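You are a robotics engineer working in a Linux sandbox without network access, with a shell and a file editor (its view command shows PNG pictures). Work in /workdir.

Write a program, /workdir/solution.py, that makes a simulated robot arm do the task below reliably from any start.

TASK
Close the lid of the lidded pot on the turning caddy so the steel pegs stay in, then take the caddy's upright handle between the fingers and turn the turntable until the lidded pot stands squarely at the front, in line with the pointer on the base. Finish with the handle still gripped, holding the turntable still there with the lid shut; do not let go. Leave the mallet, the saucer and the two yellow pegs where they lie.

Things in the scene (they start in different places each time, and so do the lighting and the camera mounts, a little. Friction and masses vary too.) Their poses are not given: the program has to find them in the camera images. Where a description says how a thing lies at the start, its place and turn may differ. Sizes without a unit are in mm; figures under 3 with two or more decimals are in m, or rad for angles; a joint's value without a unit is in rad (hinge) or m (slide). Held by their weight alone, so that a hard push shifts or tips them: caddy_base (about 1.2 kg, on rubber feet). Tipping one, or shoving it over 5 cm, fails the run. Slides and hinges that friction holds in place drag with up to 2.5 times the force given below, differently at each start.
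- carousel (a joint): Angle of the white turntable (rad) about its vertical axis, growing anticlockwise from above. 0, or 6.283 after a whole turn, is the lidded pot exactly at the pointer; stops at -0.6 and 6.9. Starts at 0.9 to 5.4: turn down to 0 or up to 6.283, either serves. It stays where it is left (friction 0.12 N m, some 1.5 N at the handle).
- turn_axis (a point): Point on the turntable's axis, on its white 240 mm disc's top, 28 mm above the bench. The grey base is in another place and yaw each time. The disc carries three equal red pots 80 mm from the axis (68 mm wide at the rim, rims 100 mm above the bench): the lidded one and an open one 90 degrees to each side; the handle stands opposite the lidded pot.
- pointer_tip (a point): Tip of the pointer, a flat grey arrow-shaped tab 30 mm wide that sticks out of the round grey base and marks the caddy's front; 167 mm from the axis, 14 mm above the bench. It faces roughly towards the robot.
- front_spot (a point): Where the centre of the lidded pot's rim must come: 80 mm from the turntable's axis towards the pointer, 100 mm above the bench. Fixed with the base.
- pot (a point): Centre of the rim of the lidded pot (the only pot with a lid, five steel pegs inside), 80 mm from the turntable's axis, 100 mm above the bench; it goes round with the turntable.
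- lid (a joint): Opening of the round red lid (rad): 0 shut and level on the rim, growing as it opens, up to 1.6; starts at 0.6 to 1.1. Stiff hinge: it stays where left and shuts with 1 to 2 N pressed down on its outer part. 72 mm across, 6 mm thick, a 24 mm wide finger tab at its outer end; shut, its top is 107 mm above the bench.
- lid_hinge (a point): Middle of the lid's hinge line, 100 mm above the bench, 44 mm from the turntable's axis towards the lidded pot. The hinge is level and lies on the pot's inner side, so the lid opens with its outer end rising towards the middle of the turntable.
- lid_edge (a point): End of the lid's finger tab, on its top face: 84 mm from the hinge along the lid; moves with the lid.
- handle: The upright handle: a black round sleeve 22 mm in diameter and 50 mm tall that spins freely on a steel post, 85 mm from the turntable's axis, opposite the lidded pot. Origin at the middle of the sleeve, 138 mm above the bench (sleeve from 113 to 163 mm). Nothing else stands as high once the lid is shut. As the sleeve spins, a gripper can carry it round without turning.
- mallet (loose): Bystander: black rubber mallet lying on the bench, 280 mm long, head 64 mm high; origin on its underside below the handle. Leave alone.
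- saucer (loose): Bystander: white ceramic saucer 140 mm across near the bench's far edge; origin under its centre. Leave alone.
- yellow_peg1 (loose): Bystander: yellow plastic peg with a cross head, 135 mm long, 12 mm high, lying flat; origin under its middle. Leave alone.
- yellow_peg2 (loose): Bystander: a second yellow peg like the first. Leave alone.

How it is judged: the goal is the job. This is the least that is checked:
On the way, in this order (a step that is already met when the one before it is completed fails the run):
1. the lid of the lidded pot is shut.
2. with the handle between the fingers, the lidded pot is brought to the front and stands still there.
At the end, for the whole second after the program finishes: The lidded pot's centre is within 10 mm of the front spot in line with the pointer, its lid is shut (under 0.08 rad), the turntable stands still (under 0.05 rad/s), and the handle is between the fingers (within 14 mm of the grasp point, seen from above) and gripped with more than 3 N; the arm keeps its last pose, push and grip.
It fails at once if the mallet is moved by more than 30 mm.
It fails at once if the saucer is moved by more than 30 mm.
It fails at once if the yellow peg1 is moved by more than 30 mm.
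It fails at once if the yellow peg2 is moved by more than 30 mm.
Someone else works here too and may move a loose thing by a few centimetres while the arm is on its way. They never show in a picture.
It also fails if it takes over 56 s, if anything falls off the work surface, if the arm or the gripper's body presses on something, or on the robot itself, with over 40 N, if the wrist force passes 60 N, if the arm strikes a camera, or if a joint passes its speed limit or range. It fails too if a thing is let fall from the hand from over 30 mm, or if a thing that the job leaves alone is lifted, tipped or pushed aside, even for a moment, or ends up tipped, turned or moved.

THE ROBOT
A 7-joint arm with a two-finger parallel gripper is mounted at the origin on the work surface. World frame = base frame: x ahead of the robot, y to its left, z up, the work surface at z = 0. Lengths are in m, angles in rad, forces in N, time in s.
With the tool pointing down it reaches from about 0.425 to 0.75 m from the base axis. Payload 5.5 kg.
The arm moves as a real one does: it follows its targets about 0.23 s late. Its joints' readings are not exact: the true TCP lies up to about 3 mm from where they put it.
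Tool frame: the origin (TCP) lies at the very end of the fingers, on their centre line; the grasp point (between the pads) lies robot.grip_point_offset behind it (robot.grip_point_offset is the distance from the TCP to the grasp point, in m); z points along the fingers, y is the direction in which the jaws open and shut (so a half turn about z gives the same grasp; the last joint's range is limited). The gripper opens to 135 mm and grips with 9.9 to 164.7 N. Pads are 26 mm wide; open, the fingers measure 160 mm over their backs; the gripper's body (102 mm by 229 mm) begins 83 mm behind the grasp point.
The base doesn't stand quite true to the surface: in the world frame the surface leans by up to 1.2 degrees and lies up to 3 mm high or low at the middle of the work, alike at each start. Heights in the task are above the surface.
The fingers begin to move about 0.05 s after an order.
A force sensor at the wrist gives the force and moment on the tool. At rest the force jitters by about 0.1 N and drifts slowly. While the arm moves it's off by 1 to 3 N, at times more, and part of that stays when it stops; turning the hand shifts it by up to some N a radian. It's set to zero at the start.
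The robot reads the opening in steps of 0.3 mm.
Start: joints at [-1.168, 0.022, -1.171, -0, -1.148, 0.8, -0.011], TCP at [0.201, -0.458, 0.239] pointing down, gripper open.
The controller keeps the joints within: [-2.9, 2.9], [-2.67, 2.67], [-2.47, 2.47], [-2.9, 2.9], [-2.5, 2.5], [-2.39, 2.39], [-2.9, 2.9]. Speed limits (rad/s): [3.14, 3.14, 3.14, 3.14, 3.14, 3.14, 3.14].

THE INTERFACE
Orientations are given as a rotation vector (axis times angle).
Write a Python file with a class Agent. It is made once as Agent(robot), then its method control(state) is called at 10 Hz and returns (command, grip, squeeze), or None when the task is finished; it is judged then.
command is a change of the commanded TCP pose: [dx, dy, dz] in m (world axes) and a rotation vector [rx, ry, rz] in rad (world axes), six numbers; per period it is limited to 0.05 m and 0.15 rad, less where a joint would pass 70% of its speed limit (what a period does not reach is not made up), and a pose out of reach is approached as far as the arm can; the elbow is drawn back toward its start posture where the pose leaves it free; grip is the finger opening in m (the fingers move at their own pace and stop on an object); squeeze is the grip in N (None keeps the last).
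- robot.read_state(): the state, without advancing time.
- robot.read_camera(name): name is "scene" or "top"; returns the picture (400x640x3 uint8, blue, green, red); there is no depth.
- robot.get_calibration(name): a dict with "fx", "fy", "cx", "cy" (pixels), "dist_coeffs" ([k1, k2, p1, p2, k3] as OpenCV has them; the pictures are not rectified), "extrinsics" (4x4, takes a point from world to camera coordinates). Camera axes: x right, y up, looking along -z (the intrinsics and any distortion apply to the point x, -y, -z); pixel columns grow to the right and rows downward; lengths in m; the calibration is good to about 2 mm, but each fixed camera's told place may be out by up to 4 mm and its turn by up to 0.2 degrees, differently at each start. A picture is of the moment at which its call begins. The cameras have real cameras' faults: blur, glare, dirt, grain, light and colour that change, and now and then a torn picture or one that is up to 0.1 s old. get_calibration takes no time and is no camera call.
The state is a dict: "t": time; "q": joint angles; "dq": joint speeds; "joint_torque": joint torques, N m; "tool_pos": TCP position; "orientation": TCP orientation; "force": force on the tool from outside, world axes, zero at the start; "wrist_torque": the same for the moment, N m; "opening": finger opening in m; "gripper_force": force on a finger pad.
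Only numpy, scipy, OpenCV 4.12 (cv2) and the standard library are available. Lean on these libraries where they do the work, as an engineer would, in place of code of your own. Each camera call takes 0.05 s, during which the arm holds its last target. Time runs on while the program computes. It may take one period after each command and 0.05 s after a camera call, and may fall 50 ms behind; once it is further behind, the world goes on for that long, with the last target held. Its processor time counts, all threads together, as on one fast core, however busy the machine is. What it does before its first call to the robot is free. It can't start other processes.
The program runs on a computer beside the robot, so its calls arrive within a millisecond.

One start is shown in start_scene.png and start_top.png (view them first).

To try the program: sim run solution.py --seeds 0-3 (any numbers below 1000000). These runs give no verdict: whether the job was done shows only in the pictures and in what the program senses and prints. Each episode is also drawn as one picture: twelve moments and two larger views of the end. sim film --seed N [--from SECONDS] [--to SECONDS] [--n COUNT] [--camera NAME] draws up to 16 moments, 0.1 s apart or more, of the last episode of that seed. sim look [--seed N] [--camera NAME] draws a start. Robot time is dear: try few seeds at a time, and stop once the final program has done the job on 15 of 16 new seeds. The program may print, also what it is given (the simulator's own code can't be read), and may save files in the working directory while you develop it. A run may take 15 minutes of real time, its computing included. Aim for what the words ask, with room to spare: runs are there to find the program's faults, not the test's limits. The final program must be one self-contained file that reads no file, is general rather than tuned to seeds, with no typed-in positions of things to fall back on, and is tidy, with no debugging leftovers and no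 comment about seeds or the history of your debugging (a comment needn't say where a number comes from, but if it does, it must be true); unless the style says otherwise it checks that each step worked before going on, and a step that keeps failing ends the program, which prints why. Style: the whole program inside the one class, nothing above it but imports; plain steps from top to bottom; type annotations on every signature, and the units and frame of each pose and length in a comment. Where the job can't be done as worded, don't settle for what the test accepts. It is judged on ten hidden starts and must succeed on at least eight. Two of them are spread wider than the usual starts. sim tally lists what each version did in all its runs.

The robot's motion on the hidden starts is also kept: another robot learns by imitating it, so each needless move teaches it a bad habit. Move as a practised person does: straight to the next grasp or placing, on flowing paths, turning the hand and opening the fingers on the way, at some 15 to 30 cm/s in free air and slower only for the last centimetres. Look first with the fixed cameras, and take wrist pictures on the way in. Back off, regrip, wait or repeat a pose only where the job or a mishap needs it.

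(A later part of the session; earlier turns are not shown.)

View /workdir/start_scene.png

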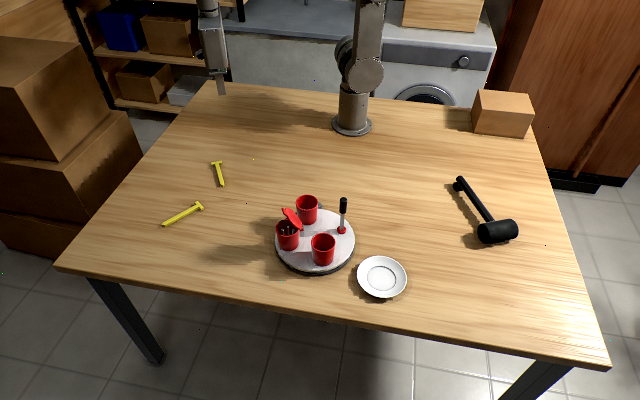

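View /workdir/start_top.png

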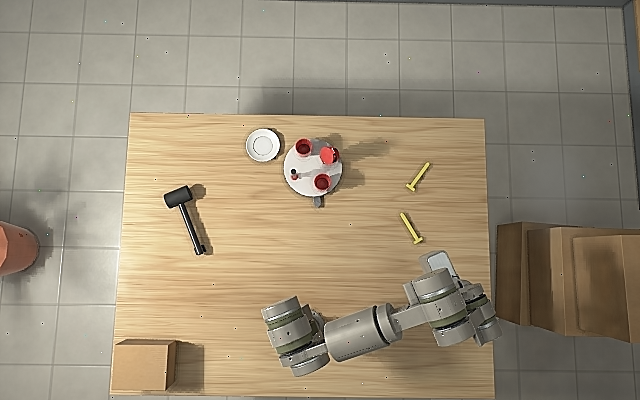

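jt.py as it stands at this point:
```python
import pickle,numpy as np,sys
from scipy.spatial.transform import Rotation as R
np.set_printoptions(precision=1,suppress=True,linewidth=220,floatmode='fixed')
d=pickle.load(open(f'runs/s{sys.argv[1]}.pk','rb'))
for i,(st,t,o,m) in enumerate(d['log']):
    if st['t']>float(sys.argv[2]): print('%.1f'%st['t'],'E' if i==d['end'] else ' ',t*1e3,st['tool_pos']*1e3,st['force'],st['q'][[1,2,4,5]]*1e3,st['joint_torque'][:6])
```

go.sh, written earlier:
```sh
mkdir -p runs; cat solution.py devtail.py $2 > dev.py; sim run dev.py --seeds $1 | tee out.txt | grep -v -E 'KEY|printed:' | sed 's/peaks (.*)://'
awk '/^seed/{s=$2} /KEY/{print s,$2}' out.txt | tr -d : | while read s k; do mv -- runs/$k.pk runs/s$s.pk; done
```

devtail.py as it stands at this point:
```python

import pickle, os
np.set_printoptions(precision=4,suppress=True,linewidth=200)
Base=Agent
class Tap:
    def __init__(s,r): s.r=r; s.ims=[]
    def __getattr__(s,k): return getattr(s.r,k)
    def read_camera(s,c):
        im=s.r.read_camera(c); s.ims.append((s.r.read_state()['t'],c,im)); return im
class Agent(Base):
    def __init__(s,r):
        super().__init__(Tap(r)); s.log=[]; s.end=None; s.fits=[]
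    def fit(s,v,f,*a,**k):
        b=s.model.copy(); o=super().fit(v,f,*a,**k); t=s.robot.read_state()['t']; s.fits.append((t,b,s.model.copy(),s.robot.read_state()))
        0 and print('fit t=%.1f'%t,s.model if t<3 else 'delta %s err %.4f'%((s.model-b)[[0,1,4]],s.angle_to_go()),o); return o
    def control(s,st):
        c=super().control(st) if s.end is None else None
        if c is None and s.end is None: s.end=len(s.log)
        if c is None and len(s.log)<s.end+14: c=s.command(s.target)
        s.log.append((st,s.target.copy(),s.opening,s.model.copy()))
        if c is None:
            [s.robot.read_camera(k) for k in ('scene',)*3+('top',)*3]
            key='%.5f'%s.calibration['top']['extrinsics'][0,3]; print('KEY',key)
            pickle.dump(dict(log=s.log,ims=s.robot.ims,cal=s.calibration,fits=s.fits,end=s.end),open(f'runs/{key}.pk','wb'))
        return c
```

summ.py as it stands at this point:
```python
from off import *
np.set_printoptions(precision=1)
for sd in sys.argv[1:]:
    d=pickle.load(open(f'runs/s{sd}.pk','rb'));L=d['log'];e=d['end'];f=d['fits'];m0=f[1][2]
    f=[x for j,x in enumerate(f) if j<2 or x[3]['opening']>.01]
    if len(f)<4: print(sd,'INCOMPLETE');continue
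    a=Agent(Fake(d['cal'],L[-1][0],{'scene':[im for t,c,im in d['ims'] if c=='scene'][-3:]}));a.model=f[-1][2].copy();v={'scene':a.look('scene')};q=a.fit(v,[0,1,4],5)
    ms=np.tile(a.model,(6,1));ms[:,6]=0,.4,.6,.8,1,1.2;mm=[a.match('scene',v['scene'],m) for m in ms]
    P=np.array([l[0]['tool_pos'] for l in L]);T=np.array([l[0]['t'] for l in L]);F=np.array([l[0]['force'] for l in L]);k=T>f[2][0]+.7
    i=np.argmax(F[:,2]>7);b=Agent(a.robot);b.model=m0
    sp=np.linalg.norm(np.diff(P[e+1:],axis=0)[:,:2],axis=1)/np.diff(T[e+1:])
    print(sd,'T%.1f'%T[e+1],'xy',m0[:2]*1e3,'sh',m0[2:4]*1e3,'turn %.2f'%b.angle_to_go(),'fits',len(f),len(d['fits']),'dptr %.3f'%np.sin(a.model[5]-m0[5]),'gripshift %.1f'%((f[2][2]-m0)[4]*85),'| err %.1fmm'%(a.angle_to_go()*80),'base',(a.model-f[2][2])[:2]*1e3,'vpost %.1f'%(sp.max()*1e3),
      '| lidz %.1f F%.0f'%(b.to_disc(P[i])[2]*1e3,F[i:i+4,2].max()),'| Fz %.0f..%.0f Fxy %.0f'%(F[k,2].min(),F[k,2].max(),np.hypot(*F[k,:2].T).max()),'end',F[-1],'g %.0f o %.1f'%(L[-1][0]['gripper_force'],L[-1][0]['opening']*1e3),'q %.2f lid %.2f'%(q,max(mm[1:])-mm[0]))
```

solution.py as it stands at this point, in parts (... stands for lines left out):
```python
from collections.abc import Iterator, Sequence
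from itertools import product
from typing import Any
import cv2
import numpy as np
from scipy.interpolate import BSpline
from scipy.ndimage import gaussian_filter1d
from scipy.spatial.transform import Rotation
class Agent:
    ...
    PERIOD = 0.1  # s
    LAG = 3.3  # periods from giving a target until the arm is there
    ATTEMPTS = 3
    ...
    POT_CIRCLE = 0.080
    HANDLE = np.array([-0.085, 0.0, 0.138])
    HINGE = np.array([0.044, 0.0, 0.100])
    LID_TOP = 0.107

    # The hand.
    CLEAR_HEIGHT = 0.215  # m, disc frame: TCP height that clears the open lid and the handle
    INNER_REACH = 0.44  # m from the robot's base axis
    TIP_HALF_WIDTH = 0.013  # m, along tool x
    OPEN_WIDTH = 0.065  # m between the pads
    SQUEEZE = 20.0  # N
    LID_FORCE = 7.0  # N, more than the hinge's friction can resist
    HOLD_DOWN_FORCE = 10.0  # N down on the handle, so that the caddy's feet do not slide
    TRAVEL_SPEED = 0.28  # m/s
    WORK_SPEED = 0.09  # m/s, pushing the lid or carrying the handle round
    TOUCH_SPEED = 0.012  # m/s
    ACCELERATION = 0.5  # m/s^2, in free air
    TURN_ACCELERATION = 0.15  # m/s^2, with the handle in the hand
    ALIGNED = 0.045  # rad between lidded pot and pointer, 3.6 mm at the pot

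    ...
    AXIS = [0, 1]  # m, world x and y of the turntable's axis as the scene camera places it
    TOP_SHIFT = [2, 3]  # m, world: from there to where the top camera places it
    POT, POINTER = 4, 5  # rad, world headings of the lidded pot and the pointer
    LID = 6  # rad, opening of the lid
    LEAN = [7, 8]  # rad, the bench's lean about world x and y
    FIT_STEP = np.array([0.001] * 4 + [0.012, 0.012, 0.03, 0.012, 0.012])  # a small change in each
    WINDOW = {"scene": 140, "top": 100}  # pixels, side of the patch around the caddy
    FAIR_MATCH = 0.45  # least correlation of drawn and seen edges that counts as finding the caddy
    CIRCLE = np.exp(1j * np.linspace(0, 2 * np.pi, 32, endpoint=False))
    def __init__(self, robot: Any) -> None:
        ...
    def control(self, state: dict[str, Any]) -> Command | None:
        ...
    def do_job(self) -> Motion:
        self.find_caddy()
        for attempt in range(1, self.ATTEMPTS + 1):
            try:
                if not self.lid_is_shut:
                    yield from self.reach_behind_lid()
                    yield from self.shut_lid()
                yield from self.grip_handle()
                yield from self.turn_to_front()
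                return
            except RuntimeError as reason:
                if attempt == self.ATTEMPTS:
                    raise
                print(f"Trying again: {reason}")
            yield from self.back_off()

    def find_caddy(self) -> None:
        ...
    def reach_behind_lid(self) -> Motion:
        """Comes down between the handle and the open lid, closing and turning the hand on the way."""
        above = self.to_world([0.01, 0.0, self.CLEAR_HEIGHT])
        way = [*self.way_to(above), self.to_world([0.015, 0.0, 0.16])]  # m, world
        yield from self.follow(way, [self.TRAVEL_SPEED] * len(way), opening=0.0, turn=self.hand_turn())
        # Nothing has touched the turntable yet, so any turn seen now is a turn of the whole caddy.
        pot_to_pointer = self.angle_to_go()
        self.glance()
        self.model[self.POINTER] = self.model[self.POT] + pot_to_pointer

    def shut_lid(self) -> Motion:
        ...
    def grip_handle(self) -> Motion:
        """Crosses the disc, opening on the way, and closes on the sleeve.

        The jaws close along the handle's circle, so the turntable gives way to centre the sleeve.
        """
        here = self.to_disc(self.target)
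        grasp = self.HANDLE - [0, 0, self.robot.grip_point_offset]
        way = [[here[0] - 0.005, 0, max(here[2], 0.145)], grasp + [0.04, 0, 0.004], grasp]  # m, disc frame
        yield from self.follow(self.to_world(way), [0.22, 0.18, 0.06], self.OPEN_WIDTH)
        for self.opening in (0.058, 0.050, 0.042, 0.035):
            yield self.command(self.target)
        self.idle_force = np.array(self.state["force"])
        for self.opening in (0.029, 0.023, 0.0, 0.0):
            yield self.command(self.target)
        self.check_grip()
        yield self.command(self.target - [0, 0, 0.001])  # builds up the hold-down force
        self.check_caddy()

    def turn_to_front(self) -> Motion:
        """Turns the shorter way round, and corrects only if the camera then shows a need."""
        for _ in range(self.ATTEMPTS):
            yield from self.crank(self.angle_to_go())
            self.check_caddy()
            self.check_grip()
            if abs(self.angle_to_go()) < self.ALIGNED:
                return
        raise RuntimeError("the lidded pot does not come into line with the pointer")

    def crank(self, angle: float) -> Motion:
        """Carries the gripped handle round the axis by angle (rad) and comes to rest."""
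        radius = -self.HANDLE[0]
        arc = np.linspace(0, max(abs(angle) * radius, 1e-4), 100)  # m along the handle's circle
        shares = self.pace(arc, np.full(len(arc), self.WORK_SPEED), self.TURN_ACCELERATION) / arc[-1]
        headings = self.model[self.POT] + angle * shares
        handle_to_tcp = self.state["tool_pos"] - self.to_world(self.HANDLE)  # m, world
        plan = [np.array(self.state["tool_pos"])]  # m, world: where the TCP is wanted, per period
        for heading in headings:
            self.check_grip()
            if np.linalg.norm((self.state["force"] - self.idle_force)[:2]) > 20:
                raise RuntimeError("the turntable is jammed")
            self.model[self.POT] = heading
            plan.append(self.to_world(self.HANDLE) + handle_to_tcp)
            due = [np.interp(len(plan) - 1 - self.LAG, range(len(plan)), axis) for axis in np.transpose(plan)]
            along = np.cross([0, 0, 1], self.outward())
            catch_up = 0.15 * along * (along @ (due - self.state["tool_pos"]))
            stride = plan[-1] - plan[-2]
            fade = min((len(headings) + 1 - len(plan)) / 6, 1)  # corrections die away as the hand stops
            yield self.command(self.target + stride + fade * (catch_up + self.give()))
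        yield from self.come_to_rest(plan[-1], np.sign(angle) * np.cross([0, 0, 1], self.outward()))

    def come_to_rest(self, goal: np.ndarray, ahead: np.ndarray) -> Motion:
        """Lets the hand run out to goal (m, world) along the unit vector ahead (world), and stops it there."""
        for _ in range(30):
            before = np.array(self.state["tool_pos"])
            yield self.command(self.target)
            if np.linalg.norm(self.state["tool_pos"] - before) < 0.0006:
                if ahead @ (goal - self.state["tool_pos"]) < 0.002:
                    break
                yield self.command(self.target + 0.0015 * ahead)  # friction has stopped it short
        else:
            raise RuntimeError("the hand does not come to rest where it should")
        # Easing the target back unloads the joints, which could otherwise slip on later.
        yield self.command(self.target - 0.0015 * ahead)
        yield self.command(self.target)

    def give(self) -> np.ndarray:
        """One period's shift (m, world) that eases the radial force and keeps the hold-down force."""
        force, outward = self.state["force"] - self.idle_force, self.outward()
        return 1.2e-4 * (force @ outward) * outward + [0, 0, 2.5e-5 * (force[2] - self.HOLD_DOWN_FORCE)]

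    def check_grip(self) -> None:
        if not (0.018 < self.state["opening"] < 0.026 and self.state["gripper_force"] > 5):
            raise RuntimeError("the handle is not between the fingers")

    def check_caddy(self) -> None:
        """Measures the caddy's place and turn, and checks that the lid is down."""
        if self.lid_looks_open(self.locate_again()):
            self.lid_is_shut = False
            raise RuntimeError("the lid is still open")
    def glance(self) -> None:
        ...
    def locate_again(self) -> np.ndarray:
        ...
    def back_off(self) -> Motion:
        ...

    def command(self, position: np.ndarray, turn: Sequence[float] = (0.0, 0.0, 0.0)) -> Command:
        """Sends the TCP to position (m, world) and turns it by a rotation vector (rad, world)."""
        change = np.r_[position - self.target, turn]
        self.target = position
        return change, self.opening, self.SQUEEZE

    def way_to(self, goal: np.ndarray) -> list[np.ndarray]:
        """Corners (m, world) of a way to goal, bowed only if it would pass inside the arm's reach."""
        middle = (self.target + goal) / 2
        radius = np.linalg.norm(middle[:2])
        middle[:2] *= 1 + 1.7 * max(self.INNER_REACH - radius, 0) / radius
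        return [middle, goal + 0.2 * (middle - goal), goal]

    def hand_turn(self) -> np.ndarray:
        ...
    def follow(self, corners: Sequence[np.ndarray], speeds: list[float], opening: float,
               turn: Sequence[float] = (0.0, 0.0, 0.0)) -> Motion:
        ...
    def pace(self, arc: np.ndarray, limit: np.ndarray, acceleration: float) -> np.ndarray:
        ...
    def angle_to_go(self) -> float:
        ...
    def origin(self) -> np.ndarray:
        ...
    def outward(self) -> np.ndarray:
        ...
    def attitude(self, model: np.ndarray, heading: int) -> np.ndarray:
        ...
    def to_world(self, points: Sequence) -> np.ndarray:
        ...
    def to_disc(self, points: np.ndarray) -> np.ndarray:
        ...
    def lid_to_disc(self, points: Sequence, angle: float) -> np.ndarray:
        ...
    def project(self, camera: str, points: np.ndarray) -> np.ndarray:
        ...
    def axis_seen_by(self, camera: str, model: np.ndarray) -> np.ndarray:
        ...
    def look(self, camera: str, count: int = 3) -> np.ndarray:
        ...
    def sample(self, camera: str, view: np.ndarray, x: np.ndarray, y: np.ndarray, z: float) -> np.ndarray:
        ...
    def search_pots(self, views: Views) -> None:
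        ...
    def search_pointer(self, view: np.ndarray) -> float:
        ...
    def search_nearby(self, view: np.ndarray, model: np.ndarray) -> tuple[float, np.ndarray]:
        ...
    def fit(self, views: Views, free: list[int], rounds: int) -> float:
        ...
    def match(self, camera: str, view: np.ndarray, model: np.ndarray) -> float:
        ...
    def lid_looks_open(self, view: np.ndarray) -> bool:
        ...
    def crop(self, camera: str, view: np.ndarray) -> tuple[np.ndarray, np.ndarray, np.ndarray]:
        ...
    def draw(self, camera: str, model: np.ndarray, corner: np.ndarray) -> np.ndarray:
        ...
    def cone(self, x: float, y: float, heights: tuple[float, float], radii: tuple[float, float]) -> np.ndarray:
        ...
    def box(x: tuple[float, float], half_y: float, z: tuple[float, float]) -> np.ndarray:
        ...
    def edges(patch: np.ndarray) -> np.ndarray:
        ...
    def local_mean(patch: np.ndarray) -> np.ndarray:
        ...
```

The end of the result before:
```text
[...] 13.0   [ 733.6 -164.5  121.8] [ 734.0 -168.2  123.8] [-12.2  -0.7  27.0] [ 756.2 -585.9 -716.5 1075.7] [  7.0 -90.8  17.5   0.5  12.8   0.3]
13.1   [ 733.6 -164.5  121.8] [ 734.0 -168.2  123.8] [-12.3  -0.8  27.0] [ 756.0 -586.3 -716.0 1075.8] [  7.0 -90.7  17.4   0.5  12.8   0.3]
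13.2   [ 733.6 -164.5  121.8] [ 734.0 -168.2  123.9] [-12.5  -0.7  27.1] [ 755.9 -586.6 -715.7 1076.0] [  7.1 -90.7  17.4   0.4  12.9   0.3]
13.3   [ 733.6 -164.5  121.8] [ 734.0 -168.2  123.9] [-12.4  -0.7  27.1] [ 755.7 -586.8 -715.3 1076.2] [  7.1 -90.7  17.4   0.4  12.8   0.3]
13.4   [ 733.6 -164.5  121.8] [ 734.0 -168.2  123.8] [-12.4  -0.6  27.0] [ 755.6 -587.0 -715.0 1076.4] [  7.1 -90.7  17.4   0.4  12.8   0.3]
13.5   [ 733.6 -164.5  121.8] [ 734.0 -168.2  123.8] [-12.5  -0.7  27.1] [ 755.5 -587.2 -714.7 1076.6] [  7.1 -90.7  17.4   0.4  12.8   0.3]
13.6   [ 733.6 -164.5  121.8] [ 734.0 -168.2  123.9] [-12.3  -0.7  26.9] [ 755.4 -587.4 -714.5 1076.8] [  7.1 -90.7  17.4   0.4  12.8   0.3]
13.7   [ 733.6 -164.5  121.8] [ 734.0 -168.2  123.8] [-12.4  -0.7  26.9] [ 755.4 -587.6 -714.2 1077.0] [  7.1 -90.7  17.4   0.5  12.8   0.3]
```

```bash
cd /workdir; python3 - <<'E'
s=open('solution.py').read()
s=s.replace('''        yield self.command(self.target - 0.0015 * ahead)
        yield self.command(self.target)
''','''        yield self.command(self.target - 0.0015 * ahead)
        # At rest the hold-down force can ebb away, so it is topped up once.
        lacking = self.REST_FORCE - (self.state["force"] - self.idle_force)[2]
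        yield self.command(self.target - [0, 0, np.clip(1.2e-4 * lacking, 0, 0.0012)])
''')
s=s.replace("    TRAVEL_SPEED =","    REST_FORCE = 15.0  # N, the same at rest\n    TRAVEL_SPEED =").replace("HOLD_DOWN_FORCE = 10.0","HOLD_DOWN_FORCE = 9.0").replace("[0, 0, 0.001])  # builds","[0, 0, 0.0006])  # builds")
s=s.replace('''            if abs(self.angle_to_go()) < self.ALIGNED:
                return
''','''            if abs(self.angle_to_go()) < self.ALIGNED:
                return
''')
s=s.replace('''            self.check_caddy()
            self.check_grip()
''','''            self.check_caddy()
''')
s=s.replace('''                yield from self.turn_to_front()
''','''                yield from self.turn_to_front()
                yield from self.hold_still()
''')
s=s.replace('''    def crank(''','''    def hold_still(self) -> Motion:
        """Confirms that the hand stands still with the handle gripped."""
        for _ in range(10):
            before = np.array(self.state["tool_pos"])
            for _ in range(2):
                yield self.command(self.target)
            self.check_grip()
            if np.linalg.norm(self.state["tool_pos"] - before) < 0.0002:
                return
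        raise RuntimeError("the turntable does not stand still")

    def crank(''')
open('solution.py','w').write(s)
E
sed -i 's/s.end+14/s.end+20/' devtail.py; bash go.sh 2,4,7,9 | grep -v drawn; python3 summ.py 2 4 7 9;python3 jt.py 2 12.4
```

```text
seed 2: ran (17.08 s, 0.63 s of it while the program computed)
   {'wrist_N': 23.36, 'joint_speed': 0.21}; upsets: ['caddy_base was moved 19 mm at 3.6 s']
seed 4: ran (17.39 s, 0.49 s of it while the program computed)
   {'wrist_N': 20.92, 'joint_speed': 0.2}
seed 7: ran (16.31 s, 0.51 s of it while the program computed)
   {'wrist_N': 29.43, 'joint_speed': 0.24}
seed 9: ran (16.1 s, 0.65 s of it while the program computed)
   {'wrist_N': 33.01, 'joint_speed': 0.41}; upsets: ['caddy_base was moved 22 mm at 3.5 s']
4 run
2 T13.6 xy [636.4  -9.5] sh [ 8.1 -3.4] turn 2.69 fits 4 5 dptr 0.001 gripshift -0.1 | err -1.2mm base [-1.  -0.6] vpost 4.7 | lidz 107.8 F23 | Fz -7..12 Fxy 13 end [-6.7 -0.9  7.5] g 20 o 21.6 q 0.87 lid 0.00
4 T13.9 xy [593.9 108.9] sh [ 4.8 -2.6] turn 2.66 fits 4 4 dptr 0.000 gripshift -0.4 | err -3.3mm base [ 0.6 -3.2] vpost 0.1 | lidz 108.3 F18 | Fz 2..19 Fxy 10 end [-5.6 -2.  11.5] g 20 o 21.6 q 0.87 lid 0.00
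7 T12.8 xy [553.2 112.4] sh [ 7.1 -3.9] turn -2.25 fits 4 4 dptr 0.000 gripshift 1.0 | err -2.3mm base [ 2.2 -0.5] vpost 0.1 | lidz 107.9 F20 | Fz 7..22 Fxy 8 end [ 1.8  2.1 14.2] g 20 o 21.6 q 0.93 lid -0.07
9 T12.6 xy [ 665.9 -155.6] sh [ 7.  -3.1] turn 2.16 fits 4 5 dptr 0.001 gripshift 1.0 | err 2.0mm base [-0.5 -0.2] vpost 0.6 | lidz 108.3 F22 | Fz 4..31 Fxy 14 end [-11.9  -0.5  26. ] g 20 o 21.6 q 0.88 lid 0.00
12.4   [740.8 -22.4 124.5] [740.3 -31.9 126.5] [-3.4 -0.7  8.8] [ 711.9 -634.3 -754.4 1031.7] [ 10.8 -35.4  54.9   0.1  11.0   3.4]
12.5   [740.8 -22.4 124.5] [740.6 -29.4 126.5] [-3.5 -1.0  8.4] [ 712.3 -634.0 -753.2 1032.9] [ 10.9 -35.4  55.0   0.0  11.0   3.4]
12.6   [740.8 -22.4 124.5] [740.7 -28.0 126.5] [-3.8 -1.2  7.7] [ 712.4 -634.0 -752.4 1033.8] [ 11.1 -36.1  54.0   0.0  11.3   3.3]
12.7   [740.8 -22.4 124.5] [740.7 -27.4 126.6] [-3.9 -1.1  5.8] [ 712.4 -634.0 -751.8 1034.5] [ 11.5 -37.3  52.7   0.0  11.6   3.3]
12.8   [740.6 -23.9 124.5] [740.7 -27.1 126.6] [-4.1 -1.1  4.3] [ 712.4 -634.0 -751.2 1035.1] [ 12.6 -37.7  51.8  -0.3  12.2   3.4]
12.9   [740.6 -23.9 123.5] [740.8 -26.4 126.6] [-4.7 -0.9  6.6] [ 712.7 -634.0 -749.9 1036.5] [ 10.8 -37.0  51.2  -0.8  11.6   2.9]
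13.0   [740.6 -23.9 123.5] [740.8 -26.3 126.6] [-4.8 -0.7  5.0] [ 712.7 -634.0 -749.5 1036.9] [  8.9 -39.5  48.2  -0.9  12.2   2.9]
13.4   [740.6 -23.9 123.5] [740.8 -26.3 126.6] [-6.8 -0.7  4.3] [ 712.7 -634.0 -749.3 1037.0] [  7.1 -43.1  39.7  -0.9  13.2   1.9]
13.5 E [740.6 -23.9 123.5] [740.8 -26.3 126.6] [-7.4 -0.6  4.1] [ 712.7 -634.1 -749.2 1037.1] [  7.0 -43.8  38.8  -0.9  13.5   2.0]
13.6   [740.6 -23.9 123.5] [740.8 -26.3 126.6] [-8.2 -0.6  3.7] [ 712.7 -634.1 -749.2 1037.1] [  7.0 -44.6  37.8  -0.8  13.9   2.1]
13.7   [740.6 -23.9 123.5] [740.9 -26.3 126.6] [-9.2 -0.4  3.4] [ 712.7 -634.1 -749.1 1037.1] [  7.0 -45.6  36.8  -0.9  14.4   2.4]
13.8   [740.6 -23.9 123.5] [740.8 -26.3 126.6] [-7.6 -0.5  1.3] [ 712.8 -634.1 -748.6 1037.8] [  7.0 -46.4  35.9  -0.9  13.8   1.8]
13.9   [740.6 -23.9 123.5] [740.8 -26.3 126.7] [-7.8 -0.4 -0.3] [ 712.8 -634.1 -748.2 1038.2] [  7.0 -47.3  34.9  -0.8  14.3   1.8]
14.0   [740.6 -23.9 123.5] [740.9 -26.3 126.7] [-6.8  0.0 -1.7] [ 712.8 -634.1 -747.9 1038.4] [  7.0 -48.1  34.1  -0.9  14.2   1.8]
14.1   [740.6 -23.9 123.5] [741.2 -26.4 126.7] [-5.4  0.7 -4.7] [ 712.8 -634.1 -747.1 1038.4] [  7.0 -48.8  33.3  -0.9  13.6   2.1]
14.2   [740.6 -23.9 123.5] [741.6 -26.4 126.8] [-4.4  0.8 -7.4] [ 712.8 -634.1 -746.5 1038.4] [  9.6 -47.9  30.4  -1.6  13.9   2.6]
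14.3   [740.6 -23.9 123.5] [742.0 -26.3 126.7] [-5.7 -1.7  0.6] [ 712.8 -634.9 -744.7 1038.6] [ 12.4 -45.0  28.9  -3.3  13.5   2.7]
14.4   [740.6 -23.9 123.5] [742.0 -25.8 126.7] [-5.5 -0.9  1.2] [ 712.8 -635.1 -743.8 1039.5] [ 11.4 -45.6  28.0  -3.3  13.0   2.6]
14.5   [740.6 -23.9 123.5] [742.1 -25.7 126.7] [-5.8 -0.9  2.0] [ 712.7 -635.2 -743.5 1039.7] [ 11.7 -46.2  27.6  -3.3  13.0   2.6]
14.6   [740.6 -23.9 123.5] [742.1 -25.7 126.6] [-5.9 -0.9  2.6] [ 712.7 -635.3 -743.2 1040.0] [ 11.8 -46.8  27.4  -3.3  12.9   2.5]
14.7   [740.6 -23.9 123.5] [742.1 -25.7 126.6] [-5.9 -1.0  3.3] [ 712.7 -635.4 -742.9 1040.2] [ 11.7 -47.3  27.1  -3.3  12.9   2.5]
14.8   [740.6 -23.9 123.5] [742.1 -25.7 126.6] [-6.1 -1.0  3.8] [ 712.7 -635.5 -742.6 1040.4] [ 11.8 -47.8  26.9  -3.3  12.9   2.4]
14.9   [740.6 -23.9 123.5] [742.1 -25.6 126.6] [-6.2 -0.9  4.4] [ 712.7 -635.6 -742.4 1040.7] [ 11.8 -48.3  26.6  -3.3  12.9   2.4]
15.0   [740.6 -23.9 123.5] [742.1 -25.7 126.6] [-6.3 -0.9  5.1] [ 712.7 -635.6 -742.1 1040.9] [ 11.8 -48.8  26.4  -3.3  12.9   2.4]
15.1   [740.6 -23.9 123.5] [742.1 -25.7 126.6] [-6.5 -0.9  5.5] [ 712.7 -635.7 -741.9 1041.0] [ 11.8 -49.2  26.1  -3.3  12.9   2.3]
15.2   [740.6 -23.9 123.5] [742.1 -25.7 126.6] [-6.4 -0.8  6.0] [ 712.7 -635.8 -741.7 1041.2] [ 11.8 -49.6  26.0  -3.3  12.8   2.3]
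15.3   [740.6 -23.9 123.5] [742.1 -25.7 126.6] [-6.7 -0.8  6.5] [ 712.7 -635.8 -741.5 1041.4] [ 11.8 -50.0  25.8  -3.3  12.8   2.3]
15.4   [740.6 -23.9 123.5] [742.1 -25.7 126.6] [-6.6 -0.7  6.9] [ 712.7 -635.9 -741.3 1041.5] [ 11.8 -50.4  25.6  -3.3  12.8   2.3]
15.5   [740.6 -23.9 123.5] [742.1 -25.7 126.5] [-6.7 -0.9  7.5] [ 712.7 -636.0 -741.1 1041.7] [ 11.8 -50.7  25.4  -3.3  12.8   2.2]
```

```bash
cd /workdir; python3 - <<'E'
s=open('solution.py').read()
a=s.index("    def hold_still(");b=s.index('    def crank(')
s=s[:a]+'''    def hold_still(self) -> Motion:
        """Confirms that the hand stands still, gripping, with a hold-down force that will last."""
        for _ in range(12):
            position, push = np.array(self.state["tool_pos"]), self.load()[2]
            for _ in range(2):
                yield self.command(self.target + self.top_up())
            self.check_grip()
            still = np.linalg.norm((self.state["tool_pos"] - position)[:2]) < 0.0002
            push_to_come = self.load()[2] + 6 * min(self.load()[2] - push, 0)  # N, 1.2 s ahead
            if still and push_to_come > 0.7 * self.HOLD_DOWN_FORCE:
                return
        if not still:
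            raise RuntimeError("the turntable does not stand still")

'''+s[b:]
a=s.index("        for _ in range(30):");b=s.index('    def check_grip(')
s=s[:a]+'''        for _ in range(30):
            before = np.array(self.state["tool_pos"])
            yield self.command(self.target + self.top_up())
            if np.linalg.norm(self.state["tool_pos"] - before) < 0.0006:
                if ahead @ (goal - self.state["tool_pos"]) < 0.002:
                    break
                yield self.command(self.target + 0.0015 * ahead)  # friction has stopped it short
        else:
            raise RuntimeError("the hand does not come to rest where it should")
        # Easing the target back unloads the joints, which could otherwise slip on later.
        yield self.command(self.target - 0.0015 * ahead + self.top_up())
        yield self.command(self.target + self.top_up())

    def load(self) -> np.ndarray:
        """Force (N, world) of the gripped handle on the hand."""
        return self.state["force"] - self.idle_force

    def give(self) -> np.ndarray:
        """One period's shift (m, world) that eases the radial force and keeps the hold-down force."""
        force, outward = self.load(), self.outward()
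        return 1.2e-4 * (force @ outward) * outward + [0, 0, 3e-5 * (force[2] - self.HOLD_DOWN_FORCE)]

    def top_up(self) -> np.ndarray:
        """One period's shift (m, world) that keeps the hold-down force from ebbing away at rest."""
        return np.array([0, 0, np.clip(1e-4 * (self.load()[2] - self.HOLD_DOWN_FORCE), -0.0004, 0)])

'''+s[b:]
s=s.replace("    REST_FORCE = 15.0  # N, the same at rest\n","").replace("HOLD_DOWN_FORCE = 9.0","HOLD_DOWN_FORCE = 12.0").replace("(self.state[\"force\"] - self.idle_force)[:2]) > 20","self.load()[:2]) > 25")
open('solution.py','w').write(s)

s=open('devtail.py').read()
a=s.index("        if c is None:\n")
s=s[:a]+'''        return c
B1=Agent
class Agent(B1):
    tail=None
    def control(s,st):
        if s.tail is None:
            c=super().control(st)
            if c is not None: return c
            s.tail=s.after()
        s.state=st; return next(s.tail,None)
    def after(s):
        s.look('scene');ims=list(s.robot.ims);fits=list(s.fits);m=s.model.copy()
        for i in range(3): yield s.command(s.target+[0,0,.0002])
        for s.opening in (.024,.03,.05,.065): yield s.command(s.target)
        home=np.array([.25,-.45,.26]);up=s.target+[0,0,.12]
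        yield from s.follow([up,up*.8+home*.2,home],[.3,.5,.5],.065)
        for i in range(3): yield s.command(s.target)
        s.find_caddy()
        key='%.5f'%s.calibration['top']['extrinsics'][0,3]; print('KEY',key)
        pickle.dump(dict(log=s.log,ims=ims,cal=s.calibration,fits=fits,end=s.end,after=(s.angle_to_go(),np.sin(s.model[5]-m[5]),s.model,s.robot.ims[-1][2],s.robot.ims[-4][2])),open(f'runs/{key}.pk','wb'))
'''
s=s.replace("s.end+20","s.end+14")
open('devtail.py','w').write(s)
s=open('summ.py').read()
s=s.replace("'base',","'CLEAR %.1fmm yaw %.3f'%(d['after'][0]*80,d['after'][1]),'base',").replace("'sh',m0[2:4]*1e3,","")
open('summ.py','w').write(s)
E
bash go.sh 2,4,0,1 | grep -v drawn; python3 summ.py 2 4 0 1;python3 jt.py 2 12.2
```

```text
seed 2: ran (21.47 s, 0.97 s of it while the program computed)
   {'wrist_N': 34.32, 'joint_speed': 0.27}; upsets: ['caddy_base was moved 19 mm at 3.6 s']
seed 4: ran (20.85 s, 0.8 s of it while the program computed)
   {'wrist_N': 25.94, 'joint_speed': 0.3}
seed 0: ran (19.37 s, 0.82 s of it while the program computed)
   {'wrist_N': 22.5, 'joint_speed': 0.39}
seed 1: ran (20.87 s, 0.82 s of it while the program computed)
   {'wrist_N': 28.31, 'joint_speed': 0.33}
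4 run
2 T14.2 xy [636.4  -9.5] turn 2.69 fits 4 5 dptr 0.001 gripshift -0.1 | err 0.1mm CLEAR 1.1mm yaw 0.008 base [-1.9 -0.6] vpost 1.0 | lidz 107.8 F23 | Fz 4..31 Fxy 15 end [-14.5   0.1  30.8] g 20 o 21.6 q 0.87 lid 0.00
4 T13.5 xy [593.9 108.9] turn 2.66 fits 4 4 dptr 0.000 gripshift -0.4 | err -1.2mm CLEAR -1.7mm yaw 0.003 base [ 0.3 -2.4] vpost 0.8 | lidz 108.3 F18 | Fz 5..24 Fxy 11 end [-6.5 -1.8 12. ] g 20 o 21.6 q 0.86 lid 0.00
0 T12.2 xy [591.9 -28.2] turn 1.74 fits 4 4 dptr 0.000 gripshift -1.8 | err -0.3mm CLEAR -0.2mm yaw -0.003 base [ 0.8 -0.9] vpost 0.8 | lidz 108.0 F22 | Fz 7..13 Fxy 10 end [-5.3 -2.4  7.2] g 20 o 21.6 q 0.76 lid 0.00
1 T13.3 xy [579.1 227.6] turn -2.30 fits 4 4 dptr 0.000 gripshift -2.5 | err -1.4mm CLEAR -1.8mm yaw -0.009 base [-0.  -0.1] vpost 0.4 | lidz 107.9 F22 | Fz 7..25 Fxy 13 end [-12.2  -0.8  25. ] g 20 o 21.6 q 0.95 lid 0.00
12.2   [740.7 -23.7 122.9] [739.1 -40.7 126.3] [-2.1 -1.1 11.2] [ 703.0 -645.3 -761.7 1018.1] [ 10.9 -33.7  53.5   0.3  10.4   3.6]
12.3   [740.8 -22.4 123.0] [740.0 -35.5 126.4] [-2.9 -0.5 11.3] [ 705.3 -642.6 -759.4 1020.9] [ 10.7 -33.6  53.5   0.2  10.5   3.5]
12.4   [740.8 -22.4 122.9] [740.5 -31.8 126.4] [-3.5 -0.7 11.3] [ 706.3 -641.4 -757.8 1022.7] [ 10.9 -33.6  53.5   0.2  10.7   3.4]
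12.5   [740.8 -22.4 122.8] [740.7 -29.3 126.5] [-3.6 -1.0 11.0] [ 706.6 -641.1 -756.7 1023.9] [ 11.0 -33.5  53.5   0.2  10.8   3.3]
12.6   [740.8 -22.4 122.6] [740.8 -27.9 126.5] [-3.9 -1.2 10.3] [ 706.7 -641.1 -755.9 1024.7] [ 11.1 -34.2  52.3   0.1  11.0   3.2]
12.7   [740.8 -22.4 122.3] [740.9 -27.3 126.5] [-4.1 -1.1  8.5] [ 706.7 -641.2 -755.3 1025.3] [ 11.5 -35.4  50.5   0.1  11.4   3.1]
12.8   [740.6 -23.9 121.9] [740.9 -27.1 126.6] [-4.6 -0.9  7.0] [ 706.7 -641.2 -754.9 1025.8] [ 11.7 -36.8  48.1   0.1  11.8   3.0]
12.9   [740.6 -23.9 121.5] [740.9 -27.0 126.6] [-5.4 -1.0  5.5] [ 706.7 -641.2 -754.6 1026.1] [ 10.9 -38.6  44.8   0.2  12.3   2.7]
13.0   [740.6 -23.9 121.1] [740.9 -27.0 126.6] [-6.1 -0.9  4.9] [ 706.7 -641.2 -754.4 1026.2] [  7.3 -41.4  40.5   0.1  12.9   2.3]
13.4   [740.6 -23.9 120.7] [741.0 -27.0 126.6] [-8.1 -0.8  4.2] [ 706.8 -641.2 -754.3 1026.3] [  5.4 -44.5  33.6   0.1  13.9   1.7]
13.5   [740.6 -23.9 120.3] [741.0 -27.0 126.6] [-8.6 -0.8  4.1] [ 706.8 -641.2 -754.2 1026.3] [  5.4 -45.5  31.2   0.2  14.1   1.4]
13.6   [740.6 -23.9 119.9] [741.0 -27.0 126.6] [-9.3 -0.8  3.7] [ 706.8 -641.2 -754.2 1026.3] [  5.3 -46.6  28.1   0.2  14.5   1.1]
13.7   [740.6 -23.9 119.5] [741.0 -27.0 126.6] [-9.6 -0.6  5.4] [ 706.7 -641.4 -754.0 1026.3] [  5.4 -47.7  27.0   0.2  14.8   0.7]
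13.8   [740.6 -23.9 119.5] [741.1 -27.0 126.4] [-10.8  -0.4  12.8] [ 706.7 -641.8 -753.4 1026.3] [  5.4 -48.9  24.1   0.1  14.2   0.3]
13.9   [740.6 -23.9 119.5] [741.2 -27.0 126.3] [-11.7  -0.2  17.7] [ 706.7 -642.2 -752.9 1026.4] [  5.4 -49.9  22.0   0.2  14.0  -0.1]
14.0   [740.6 -23.9 119.5] [741.3 -27.0 126.3] [-12.6  -0.3  20.9] [ 706.6 -642.4 -752.6 1026.4] [  5.4 -50.7  20.8   0.1  14.0  -0.3]
14.1 E [740.6 -23.9 119.5] [741.3 -27.0 126.2] [-13.3  -0.2  22.9] [ 706.6 -642.5 -752.3 1026.4] [  5.3 -51.4  20.1   0.1  14.1  -0.3]
14.2   [740.6 -23.9 119.5] [741.4 -27.0 126.2] [-13.9  -0.1  24.3] [ 706.6 -642.7 -752.1 1026.4] [  5.4 -52.1  19.6   0.1  14.3  -0.1]
14.3   [740.6 -23.9 119.5] [741.4 -27.0 126.2] [-14.4  -0.1  25.5] [ 706.6 -642.8 -751.9 1026.4] [  5.4 -52.7  19.2   0.1  14.4  -0.0]
14.4   [740.6 -23.9 119.5] [741.5 -27.1 126.2] [-15.0  -0.0  26.6] [ 706.6 -642.9 -751.7 1026.5] [  5.4 -53.2  18.9   0.1  14.6   0.1]
14.5   [740.6 -23.9 119.5] [741.4 -27.0 126.2] [-13.8  -0.1  26.4] [ 706.6 -642.9 -751.3 1027.1] [  5.4 -53.7  18.5   0.1  14.1  -0.7]
14.6   [740.6 -23.9 119.5] [741.4 -27.0 126.2] [-13.9   0.0  26.7] [ 706.6 -643.0 -750.8 1027.5] [  5.4 -54.2  18.5   0.1  14.0  -0.5]
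14.7   [740.6 -23.9 119.5] [741.4 -27.1 126.1] [-13.9  -0.1  27.2] [ 706.6 -643.1 -750.6 1027.6] [  5.3 -54.7  18.2   0.1  14.0  -0.6]
14.8   [740.6 -23.9 119.5] [741.4 -27.1 126.1] [-14.1  -0.0  27.7] [ 706.6 -643.2 -750.4 1027.8] [  5.4 -55.1  18.0   0.1  13.9  -0.6]
14.9   [740.6 -23.9 119.5] [741.4 -27.0 126.1] [-14.2   0.0  28.2] [ 706.6 -643.3 -750.1 1028.0] [  5.4 -55.5  17.8   0.1  13.9  -0.6]
15.0   [740.6 -23.9 119.5] [741.5 -27.1 126.1] [-14.3   0.0  28.8] [ 706.6 -643.3 -749.9 1028.2] [  5.3 -55.9  17.6   0.1  13.9  -0.7]
15.1   [740.6 -23.9 119.5] [741.5 -27.1 126.1] [-14.4   0.0  29.2] [ 706.6 -643.4 -749.7 1028.3] [  5.4 -56.3  17.4   0.1  13.9  -0.7]
15.2   [740.6 -23.9 119.5] [741.5 -27.1 126.1] [-14.3   0.1  29.5] [ 706.6 -643.5 -749.5 1028.5] [  5.4 -56.7  17.2   0.1  13.9  -0.7]
15.3   [740.6 -23.9 119.5] [741.5 -27.1 126.1] [-14.6   0.1  30.0] [ 706.6 -643.5 -749.4 1028.6] [  5.4 -57.0  17.1   0.1  13.9  -0.7]
15.4   [740.6 -23.9 119.5] [741.5 -27.1 126.1] [-14.5   0.2  30.3] [ 706.6 -643.6 -749.2 1028.8] [  5.4 -57.3  16.9   0.1  13.8  -0.7]
15.5   [740.6 -23.9 119.5] [741.5 -27.1 126.1] [-14.5   0.1  30.8] [ 706.6 -643.6 -749.0 1028.9] [  5.4 -57.6  16.8   0.1  13.8  -0.8]
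```

```bash
cd /workdir; python3 - <<'E'
s=open('solution.py').read()
s=s.replace("LID_FORCE = 7.0","LID_FORCE = 8.5")
a=s.index("        for self.opening in (0.058");b=s.index("        self.check_grip()\n        yield self.command(self.target - [0, 0, 0.0006")
s=s[:a]+'''        yield from self.close_through([0.058, 0.050, 0.042, 0.035])  # while the hand arrives
        self.idle_force = np.array(self.state["force"])
        yield from self.close_through([0.029, 0.023, 0.0, 0.0])
'''+s[b:]
s=s.replace('''    def way_to(''','''    def close_through(self, openings: list[float]) -> Motion:
        """Closes the fingers gently, by one opening (m) each period."""
        for opening in openings:
            self.opening = opening
            yield self.command(self.target)

    def way_to(''')
s=s.replace("    def crank(","    # ---- Holding the handle ----\n\n    def crank(").replace("    def check_grip(","    # ---- Checks and recovery ----\n\n    def check_grip(")
s=s.replace("        here = self.to_disc(self.target)\n","        here = self.to_disc(self.target)  # m, disc frame\n").replace("self.robot.grip_point_offset]\n","self.robot.grip_point_offset]  # m, disc frame: the TCP's goal\n").replace("0.0, self.CLEAR_HEIGHT])\n","0.0, self.CLEAR_HEIGHT])  # m, world\n")
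s=s.replace('''                yield from self.hold_still()
''','''                yield from self.hold_still()
                print(f"Done: lid shut, pot {abs(self.angle_to_go()):.3f} rad from the pointer, handle held.")
''')
open('solution.py','w').write(s)
E
sed -n 70,300p solution.py; awk 'length>120' solution.py; bash go.sh 100-107 | grep -v drawn; python3 summ.py $(seq 100 107)
```

```text
        self.opening = float(self.state["opening"])  # commanded opening (m)
        self.idle_force = np.zeros(3)  # N, world: what the wrist reads with the hand free
        self.model = np.zeros(len(self.FIT_STEP))
        self.lid_is_shut = False
        self.job = self.do_job()

    def control(self, state: dict[str, Any]) -> Command | None:
        self.state = state
        try:
            return next(self.job, None)
        except RuntimeError as reason:
            print(f"Stopped: {reason}")
            return None

    # ---- The job ----

    def do_job(self) -> Motion:
        self.find_caddy()
        for attempt in range(1, self.ATTEMPTS + 1):
            try:
                if not self.lid_is_shut:
                    yield from self.reach_behind_lid()
                    yield from self.shut_lid()
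                yield from self.grip_handle()
                yield from self.turn_to_front()
                yield from self.hold_still()
                print(f"Done: lid shut, pot {abs(self.angle_to_go()):.3f} rad from the pointer, handle held.")
                return
            except RuntimeError as reason:
                if attempt == self.ATTEMPTS:
                    raise
                print(f"Trying again: {reason}")
            yield from self.back_off()

    def find_caddy(self) -> None:
        """Fits the whole model to both cameras while the arm is still out of the way."""
        for _ in range(self.ATTEMPTS):
            views = {camera: self.look(camera) for camera in self.WINDOW}
            self.model[:] = 0
            self.model[[self.POINTER, self.LID]] = np.pi, 0.85  # the middle of their ranges
            self.search_pots(views)
            self.fit(views, [*self.AXIS, *self.TOP_SHIFT, self.POT], rounds=5)
            pointer_contrast = self.search_pointer(views["top"])
            match = self.fit(views, list(range(len(self.model))), rounds=4)
            if match > self.FAIR_MATCH and pointer_contrast > 0.015:
                return
        raise RuntimeError("the caddy and its pointer cannot be made out in the pictures")

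    def reach_behind_lid(self) -> Motion:
        """Comes down between the handle and the open lid, closing and turning the hand on the way."""
        above = self.to_world([0.01, 0.0, self.CLEAR_HEIGHT])  # m, world
        way = [*self.way_to(above), self.to_world([0.015, 0.0, 0.16])]  # m, world
        yield from self.follow(way, [self.TRAVEL_SPEED] * len(way), opening=0.0, turn=self.hand_turn())
        # Nothing has touched the turntable yet, so any turn seen now is a turn of the whole caddy.
        pot_to_pointer = self.angle_to_go()
        self.glance()
        self.model[self.POINTER] = self.model[self.POT] + pot_to_pointer

    def shut_lid(self) -> Motion:
        """Sweeps the lid down about its hinge, then presses until it is felt to lie on the rim."""
        contact = [0.062, 0.0, 0.007]  # m, lid frame: where the fingertips' outer edge pushes
        stroke = [self.lid_to_disc(contact, angle) - [self.TIP_HALF_WIDTH, 0, 0]
                  for angle in (1.0, 0.5, 0.13)]  # m, disc frame
        speeds = [0.15, self.WORK_SPEED, 2 * self.TOUCH_SPEED]
        yield from self.follow(self.to_world(stroke), speeds, opening=0.0)
        while self.state["force"][2] < self.LID_FORCE:
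            if self.to_disc(self.target)[2] < self.LID_TOP - 0.015:
                raise RuntimeError("the fingers found no lid to press on")
            yield self.command(self.target - [0, 0, self.TOUCH_SPEED * self.PERIOD])
        if self.to_disc(self.state["tool_pos"])[2] > self.LID_TOP + 0.008:
            raise RuntimeError("the lid stopped before it was shut")
        self.model[self.LID] = 0.0
        self.lid_is_shut = True
        yield self.command(self.target + [0, 0, 0.006])  # takes the pressure off at once
        self.glance()

    def grip_handle(self) -> Motion:
        """Crosses the disc, opening on the way, and closes on the sleeve.

        The jaws close along the handle's circle, so the turntable gives way to centre the sleeve.
        """
        here = self.to_disc(self.target)  # m, disc frame
        grasp = self.HANDLE - [0, 0, self.robot.grip_point_offset]  # m, disc frame: the TCP's goal
        way = [[here[0] - 0.005, 0, max(here[2], 0.145)], grasp + [0.04, 0, 0.004], grasp]  # m, disc frame
        yield from self.follow(self.to_world(way), [0.22, 0.18, 0.06], self.OPEN_WIDTH)
        yield from self.close_through([0.058, 0.050, 0.042, 0.035])  # while the hand arrives
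        self.idle_force = np.array(self.state["force"])
        yield from self.close_through([0.029, 0.023, 0.0, 0.0])
        self.check_grip()
        yield self.command(self.target - [0, 0, 0.0006])  # builds up the hold-down force
        self.check_caddy()

    def turn_to_front(self) -> Motion:
        """Turns the shorter way round, and corrects only if the camera then shows a need."""
        for _ in range(self.ATTEMPTS):
            yield from self.crank(self.angle_to_go())
            self.check_caddy()
            if abs(self.angle_to_go()) < self.ALIGNED:
                return
        raise RuntimeError("the lidded pot does not come into line with the pointer")

    def hold_still(self) -> Motion:
        """Confirms that the hand stands still, gripping, with a hold-down force that will last."""
        for _ in range(12):
            position, push = np.array(self.state["tool_pos"]), self.load()[2]
            for _ in range(2):
                yield self.command(self.target + self.top_up())
            self.check_grip()
            still = np.linalg.norm((self.state["tool_pos"] - position)[:2]) < 0.0002
            push_to_come = self.load()[2] + 6 * min(self.load()[2] - push, 0)  # N, 1.2 s ahead
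            if still and push_to_come > 0.7 * self.HOLD_DOWN_FORCE:
                return
        if not still:
            raise RuntimeError("the turntable does not stand still")

    # ---- Holding the handle ----

    def crank(self, angle: float) -> Motion:
        """Carries the gripped handle round the axis by angle (rad) and comes to rest."""
        radius = -self.HANDLE[0]
        arc = np.linspace(0, max(abs(angle) * radius, 1e-4), 100)  # m along the handle's circle
        shares = self.pace(arc, np.full(len(arc), self.WORK_SPEED), self.TURN_ACCELERATION) / arc[-1]
        headings = self.model[self.POT] + angle * shares
        handle_to_tcp = self.state["tool_pos"] - self.to_world(self.HANDLE)  # m, world
        plan = [np.array(self.state["tool_pos"])]  # m, world: where the TCP is wanted, per period
        for heading in headings:
            self.check_grip()
            if np.linalg.norm(self.load()[:2]) > 25:
                raise RuntimeError("the turntable is jammed")
            self.model[self.POT] = heading
            plan.append(self.to_world(self.HANDLE) + handle_to_tcp)
            due = [np.interp(len(plan) - 1 - self.LAG, range(len(plan)), axis) for axis in np.transpose(plan)]
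            along = np.cross([0, 0, 1], self.outward())
            catch_up = 0.15 * along * (along @ (due - self.state["tool_pos"]))
            stride = plan[-1] - plan[-2]
            fade = min((len(headings) + 1 - len(plan)) / 6, 1)  # corrections die away as the hand stops
            yield self.command(self.target + stride + fade * (catch_up + self.give()))
        yield from self.come_to_rest(plan[-1], np.sign(angle) * np.cross([0, 0, 1], self.outward()))

    def come_to_rest(self, goal: np.ndarray, ahead: np.ndarray) -> Motion:
        """Lets the hand run out to goal (m, world) along the unit vector ahead (world), and stops it there."""
        for _ in range(30):
            before = np.array(self.state["tool_pos"])
            yield self.command(self.target + self.top_up())
            if np.linalg.norm(self.state["tool_pos"] - before) < 0.0006:
                if ahead @ (goal - self.state["tool_pos"]) < 0.002:
                    break
                yield self.command(self.target + 0.0015 * ahead)  # friction has stopped it short
        else:
            raise RuntimeError("the hand does not come to rest where it should")
        # Easing the target back unloads the joints, which could otherwise slip on later.
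        yield self.command(self.target - 0.0015 * ahead + self.top_up())
        yield self.command(self.target + self.top_up())

    def load(self) -> np.ndarray:
        """Force (N, world) of the gripped handle on the hand."""
        return self.state["force"] - self.idle_force

    def give(self) -> np.ndarray:
        """One period's shift (m, world) that eases the radial force and keeps the hold-down force."""
        force, outward = self.load(), self.outward()
        return 1.2e-4 * (force @ outward) * outward + [0, 0, 3e-5 * (force[2] - self.HOLD_DOWN_FORCE)]

    def top_up(self) -> np.ndarray:
        """One period's shift (m, world) that keeps the hold-down force from ebbing away at rest."""
        return np.array([0, 0, np.clip(1e-4 * (self.load()[2] - self.HOLD_DOWN_FORCE), -0.0004, 0)])

    # ---- Checks and recovery ----

    def check_grip(self) -> None:
        if not (0.018 < self.state["opening"] < 0.026 and self.state["gripper_force"] > 5):
            raise RuntimeError("the handle is not between the fingers")

    def check_caddy(self) -> None:
        """Measures the caddy's place and turn, and checks that the lid is down."""
        if self.lid_looks_open(self.locate_again()):
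            self.lid_is_shut = False
            raise RuntimeError("the lid is still open")

    def glance(self) -> None:
        """Takes one picture in passing, and looks properly only if someone has moved the caddy."""
        match, shift = self.search_nearby(self.look("scene", count=1), self.model)
        if match < self.FAIR_MATCH or np.linalg.norm(shift) > 0.005:
            self.locate_again()

    def locate_again(self) -> np.ndarray:
        """Updates the caddy's place and turn from the scene camera; returns the view it used."""
        for _ in range(self.ATTEMPTS):
            view = self.look("scene")
            models = np.tile(self.model, (7, 1))
            models[:, self.POT] += np.linspace(-0.36, 0.36, 7)
            matches, shifts = zip(*[self.search_nearby(view, model) for model in models])
            models[:, self.AXIS] += shifts
            known, self.model = self.model, models[np.argmax(matches)]
            if self.fit({"scene": view}, [*self.AXIS, self.POT], rounds=4) > self.FAIR_MATCH:
                return view
            self.model = known
        raise RuntimeError("the caddy is no longer to be seen near its place")

    def back_off(self) -> Motion:
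        """After a mishap: lets go, rises clear of the caddy and finds it afresh."""
        self.opening = self.OPEN_WIDTH
        for _ in range(3):
            yield self.command(np.array(self.state["tool_pos"]))
        rise = np.array([0, 0, max(self.CLEAR_HEIGHT - self.target[2], 0.01)])  # m, world
        way = [self.target + rise / 2, self.target + rise]
        yield from self.follow(way, [self.TRAVEL_SPEED] * 2, self.OPEN_WIDTH)
        self.locate_again()

    # ---- Moving ----

    def command(self, position: np.ndarray, turn: Sequence[float] = (0.0, 0.0, 0.0)) -> Command:
        """Sends the TCP to position (m, world) and turns it by a rotation vector (rad, world)."""
        change = np.r_[position - self.target, turn]
        self.target = position
        return change, self.opening, self.SQUEEZE

    def close_through(self, openings: list[float]) -> Motion:
        """Closes the fingers gently, by one opening (m) each period."""
        for opening in openings:
            self.opening = opening
            yield self.command(self.target)

    def way_to(self, goal: np.ndarray) -> list[np.ndarray]:
        """Corners (m, world) of a way to goal, bowed only if it would pass inside the arm's reach."""
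        middle = (self.target + goal) / 2
        radius = np.linalg.norm(middle[:2])
        middle[:2] *= 1 + 1.7 * max(self.INNER_REACH - radius, 0) / radius
        return [middle, goal + 0.2 * (middle - goal), goal]

    def hand_turn(self) -> np.ndarray:
seed 100: ran (18.57 s, 0.82 s of it while the program computed)
   {'wrist_N': 24.54, 'joint_speed': 0.31}
    Done: lid shut, pot 0.017 rad from the pointer, handle held.
seed 101: ran (20.08 s, 0.83 s of it while the program computed)
   {'wrist_N': 23.98, 'joint_speed': 0.31}
    Done: lid shut, pot 0.002 rad from the pointer, handle held.
seed 102: ran (20.32 s, 0.92 s of it while the program computed)
   {'wrist_N': 26.22, 'joint_speed': 0.3}; upsets: ['caddy_base was moved 26 mm at 2.9 s']
    Done: lid shut, pot 0.005 rad from the pointer, handle held.
seed 103: ran (18.82 s, 0.92 s of it while the program computed)
   {'wrist_N': 24.59, 'joint_speed': 0.29}; upsets: ['caddy_base was moved 18 mm at 2.5 s']
    Done: lid shut, pot 0.020 rad from the pointer, handle held.
seed 104: ran (20.87 s, 0.82 s of it while the program computed)
   {'wrist_N': 33.15, 'joint_speed': 0.3}
    Done: lid shut, pot 0.005 rad from the pointer, handle held.
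seed 105: ran (21.33 s, 0.93 s of it while the program computed)
   {'wrist_N': 37.14, 'joint_speed': 0.32}; upsets: ['caddy_base was moved 29 mm at 3.9 s']
    Done: lid shut, pot 0.016 rad from the pointer, handle held.
seed 106: ran (19.36 s, 0.81 s of it while the program computed)
   {'wrist_N': 39.35, 'joint_speed': 0.26}
    Done: lid shut, pot 0.015 rad from the pointer, handle held.
seed 107: ran (20.37 s, 0.82 s of it while the program computed)
   {'wrist_N': 28.64, 'joint_speed': 0.26}
    Done: lid shut, pot 0.014 rad from the pointer, handle held.
8 run
100 T11.4 xy [565.   39.3] turn 1.01 fits 4 4 dptr 0.000 gripshift -2.5 | err 1.5mm CLEAR 1.2mm yaw 0.001 base [0.4 0.2] vpost 0.1 | lidz 108.1 F24 | Fz 8..13 Fxy 8 end [-3.5 -0.8 12.3] g 20 o 21.6 q 0.74 lid -0.18
101 T12.7 xy [583.3  71.4] turn -2.22 fits 4 4 dptr 0.000 gripshift -0.2 | err -0.1mm CLEAR -0.7mm yaw -0.008 base [-1.6  1.2] vpost 0.1 | lidz 108.3 F24 | Fz 8..21 Fxy 11 end [-5.6 -0.9 14.7] g 20 o 21.6 q 0.91 lid 0.00
102 T13.1 xy [542.   22.5] turn 2.31 fits 4 5 dptr 0.003 gripshift -0.8 | err 0.3mm CLEAR 0.3mm yaw 0.003 base [ 0.4 -0.8] vpost 0.1 | lidz 107.3 F26 | Fz 7..19 Fxy 8 end [-5.9 -2.4 14.6] g 20 o 21.6 q 0.85 lid 0.00
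103 T11.8 xy [ 578.6 -142.6] turn 1.54 fits 4 5 dptr -0.003 gripshift -0.3 | err 1.6mm CLEAR 1.6mm yaw 0.002 base [-0.3 -0.8] vpost 0.1 | lidz 108.0 F21 | Fz 5..21 Fxy 13 end [-11.3  -1.3  20.7] g 20 o 21.6 q 0.91 lid -0.00
104 T13.4 xy [641.  143.1] turn -2.59 fits 4 4 dptr 0.000 gripshift 1.5 | err -0.4mm CLEAR -1.5mm yaw -0.021 base [0.6 2.5] vpost 1.0 | lidz 108.7 F27 | Fz 4..31 Fxy 12 end [-11.    0.5  26.5] g 20 o 21.6 q 0.91 lid 0.00
105 T13.9 xy [589.3 163.2] turn -2.67 fits 4 5 dptr 0.004 gripshift -1.4 | err -1.3mm CLEAR -2.1mm yaw -0.023 base [0.7 0.9] vpost 1.9 | lidz 108.1 F21 | Fz 7..35 Fxy 13 end [-12.6  -0.5  31.2] g 20 o 21.6 q 0.83 lid 0.00
106 T12.1 xy [658.8 -38.3] turn 1.06 fits 4 4 dptr 0.000 gripshift -0.8 | err 0.3mm CLEAR -0.1mm yaw -0.005 base [0.3 0.3] vpost 1.3 | lidz 108.3 F18 | Fz 2..37 Fxy 13 end [-12.5  -2.   37. ] g 20 o 21.6 q 0.84 lid -0.00
107 T13.2 xy [600.4 -84.7] turn -3.10 fits 4 4 dptr 0.000 gripshift 3.8 | err 1.1mm CLEAR 0.6mm yaw 0.000 base [-2.  -2.1] vpost 0.1 | lidz 108.5 F19 | Fz 7..27 Fxy 12 end [-6.1 -0.7  8. ] g 20 o 21.6 q 0.92 lid 0.00
```

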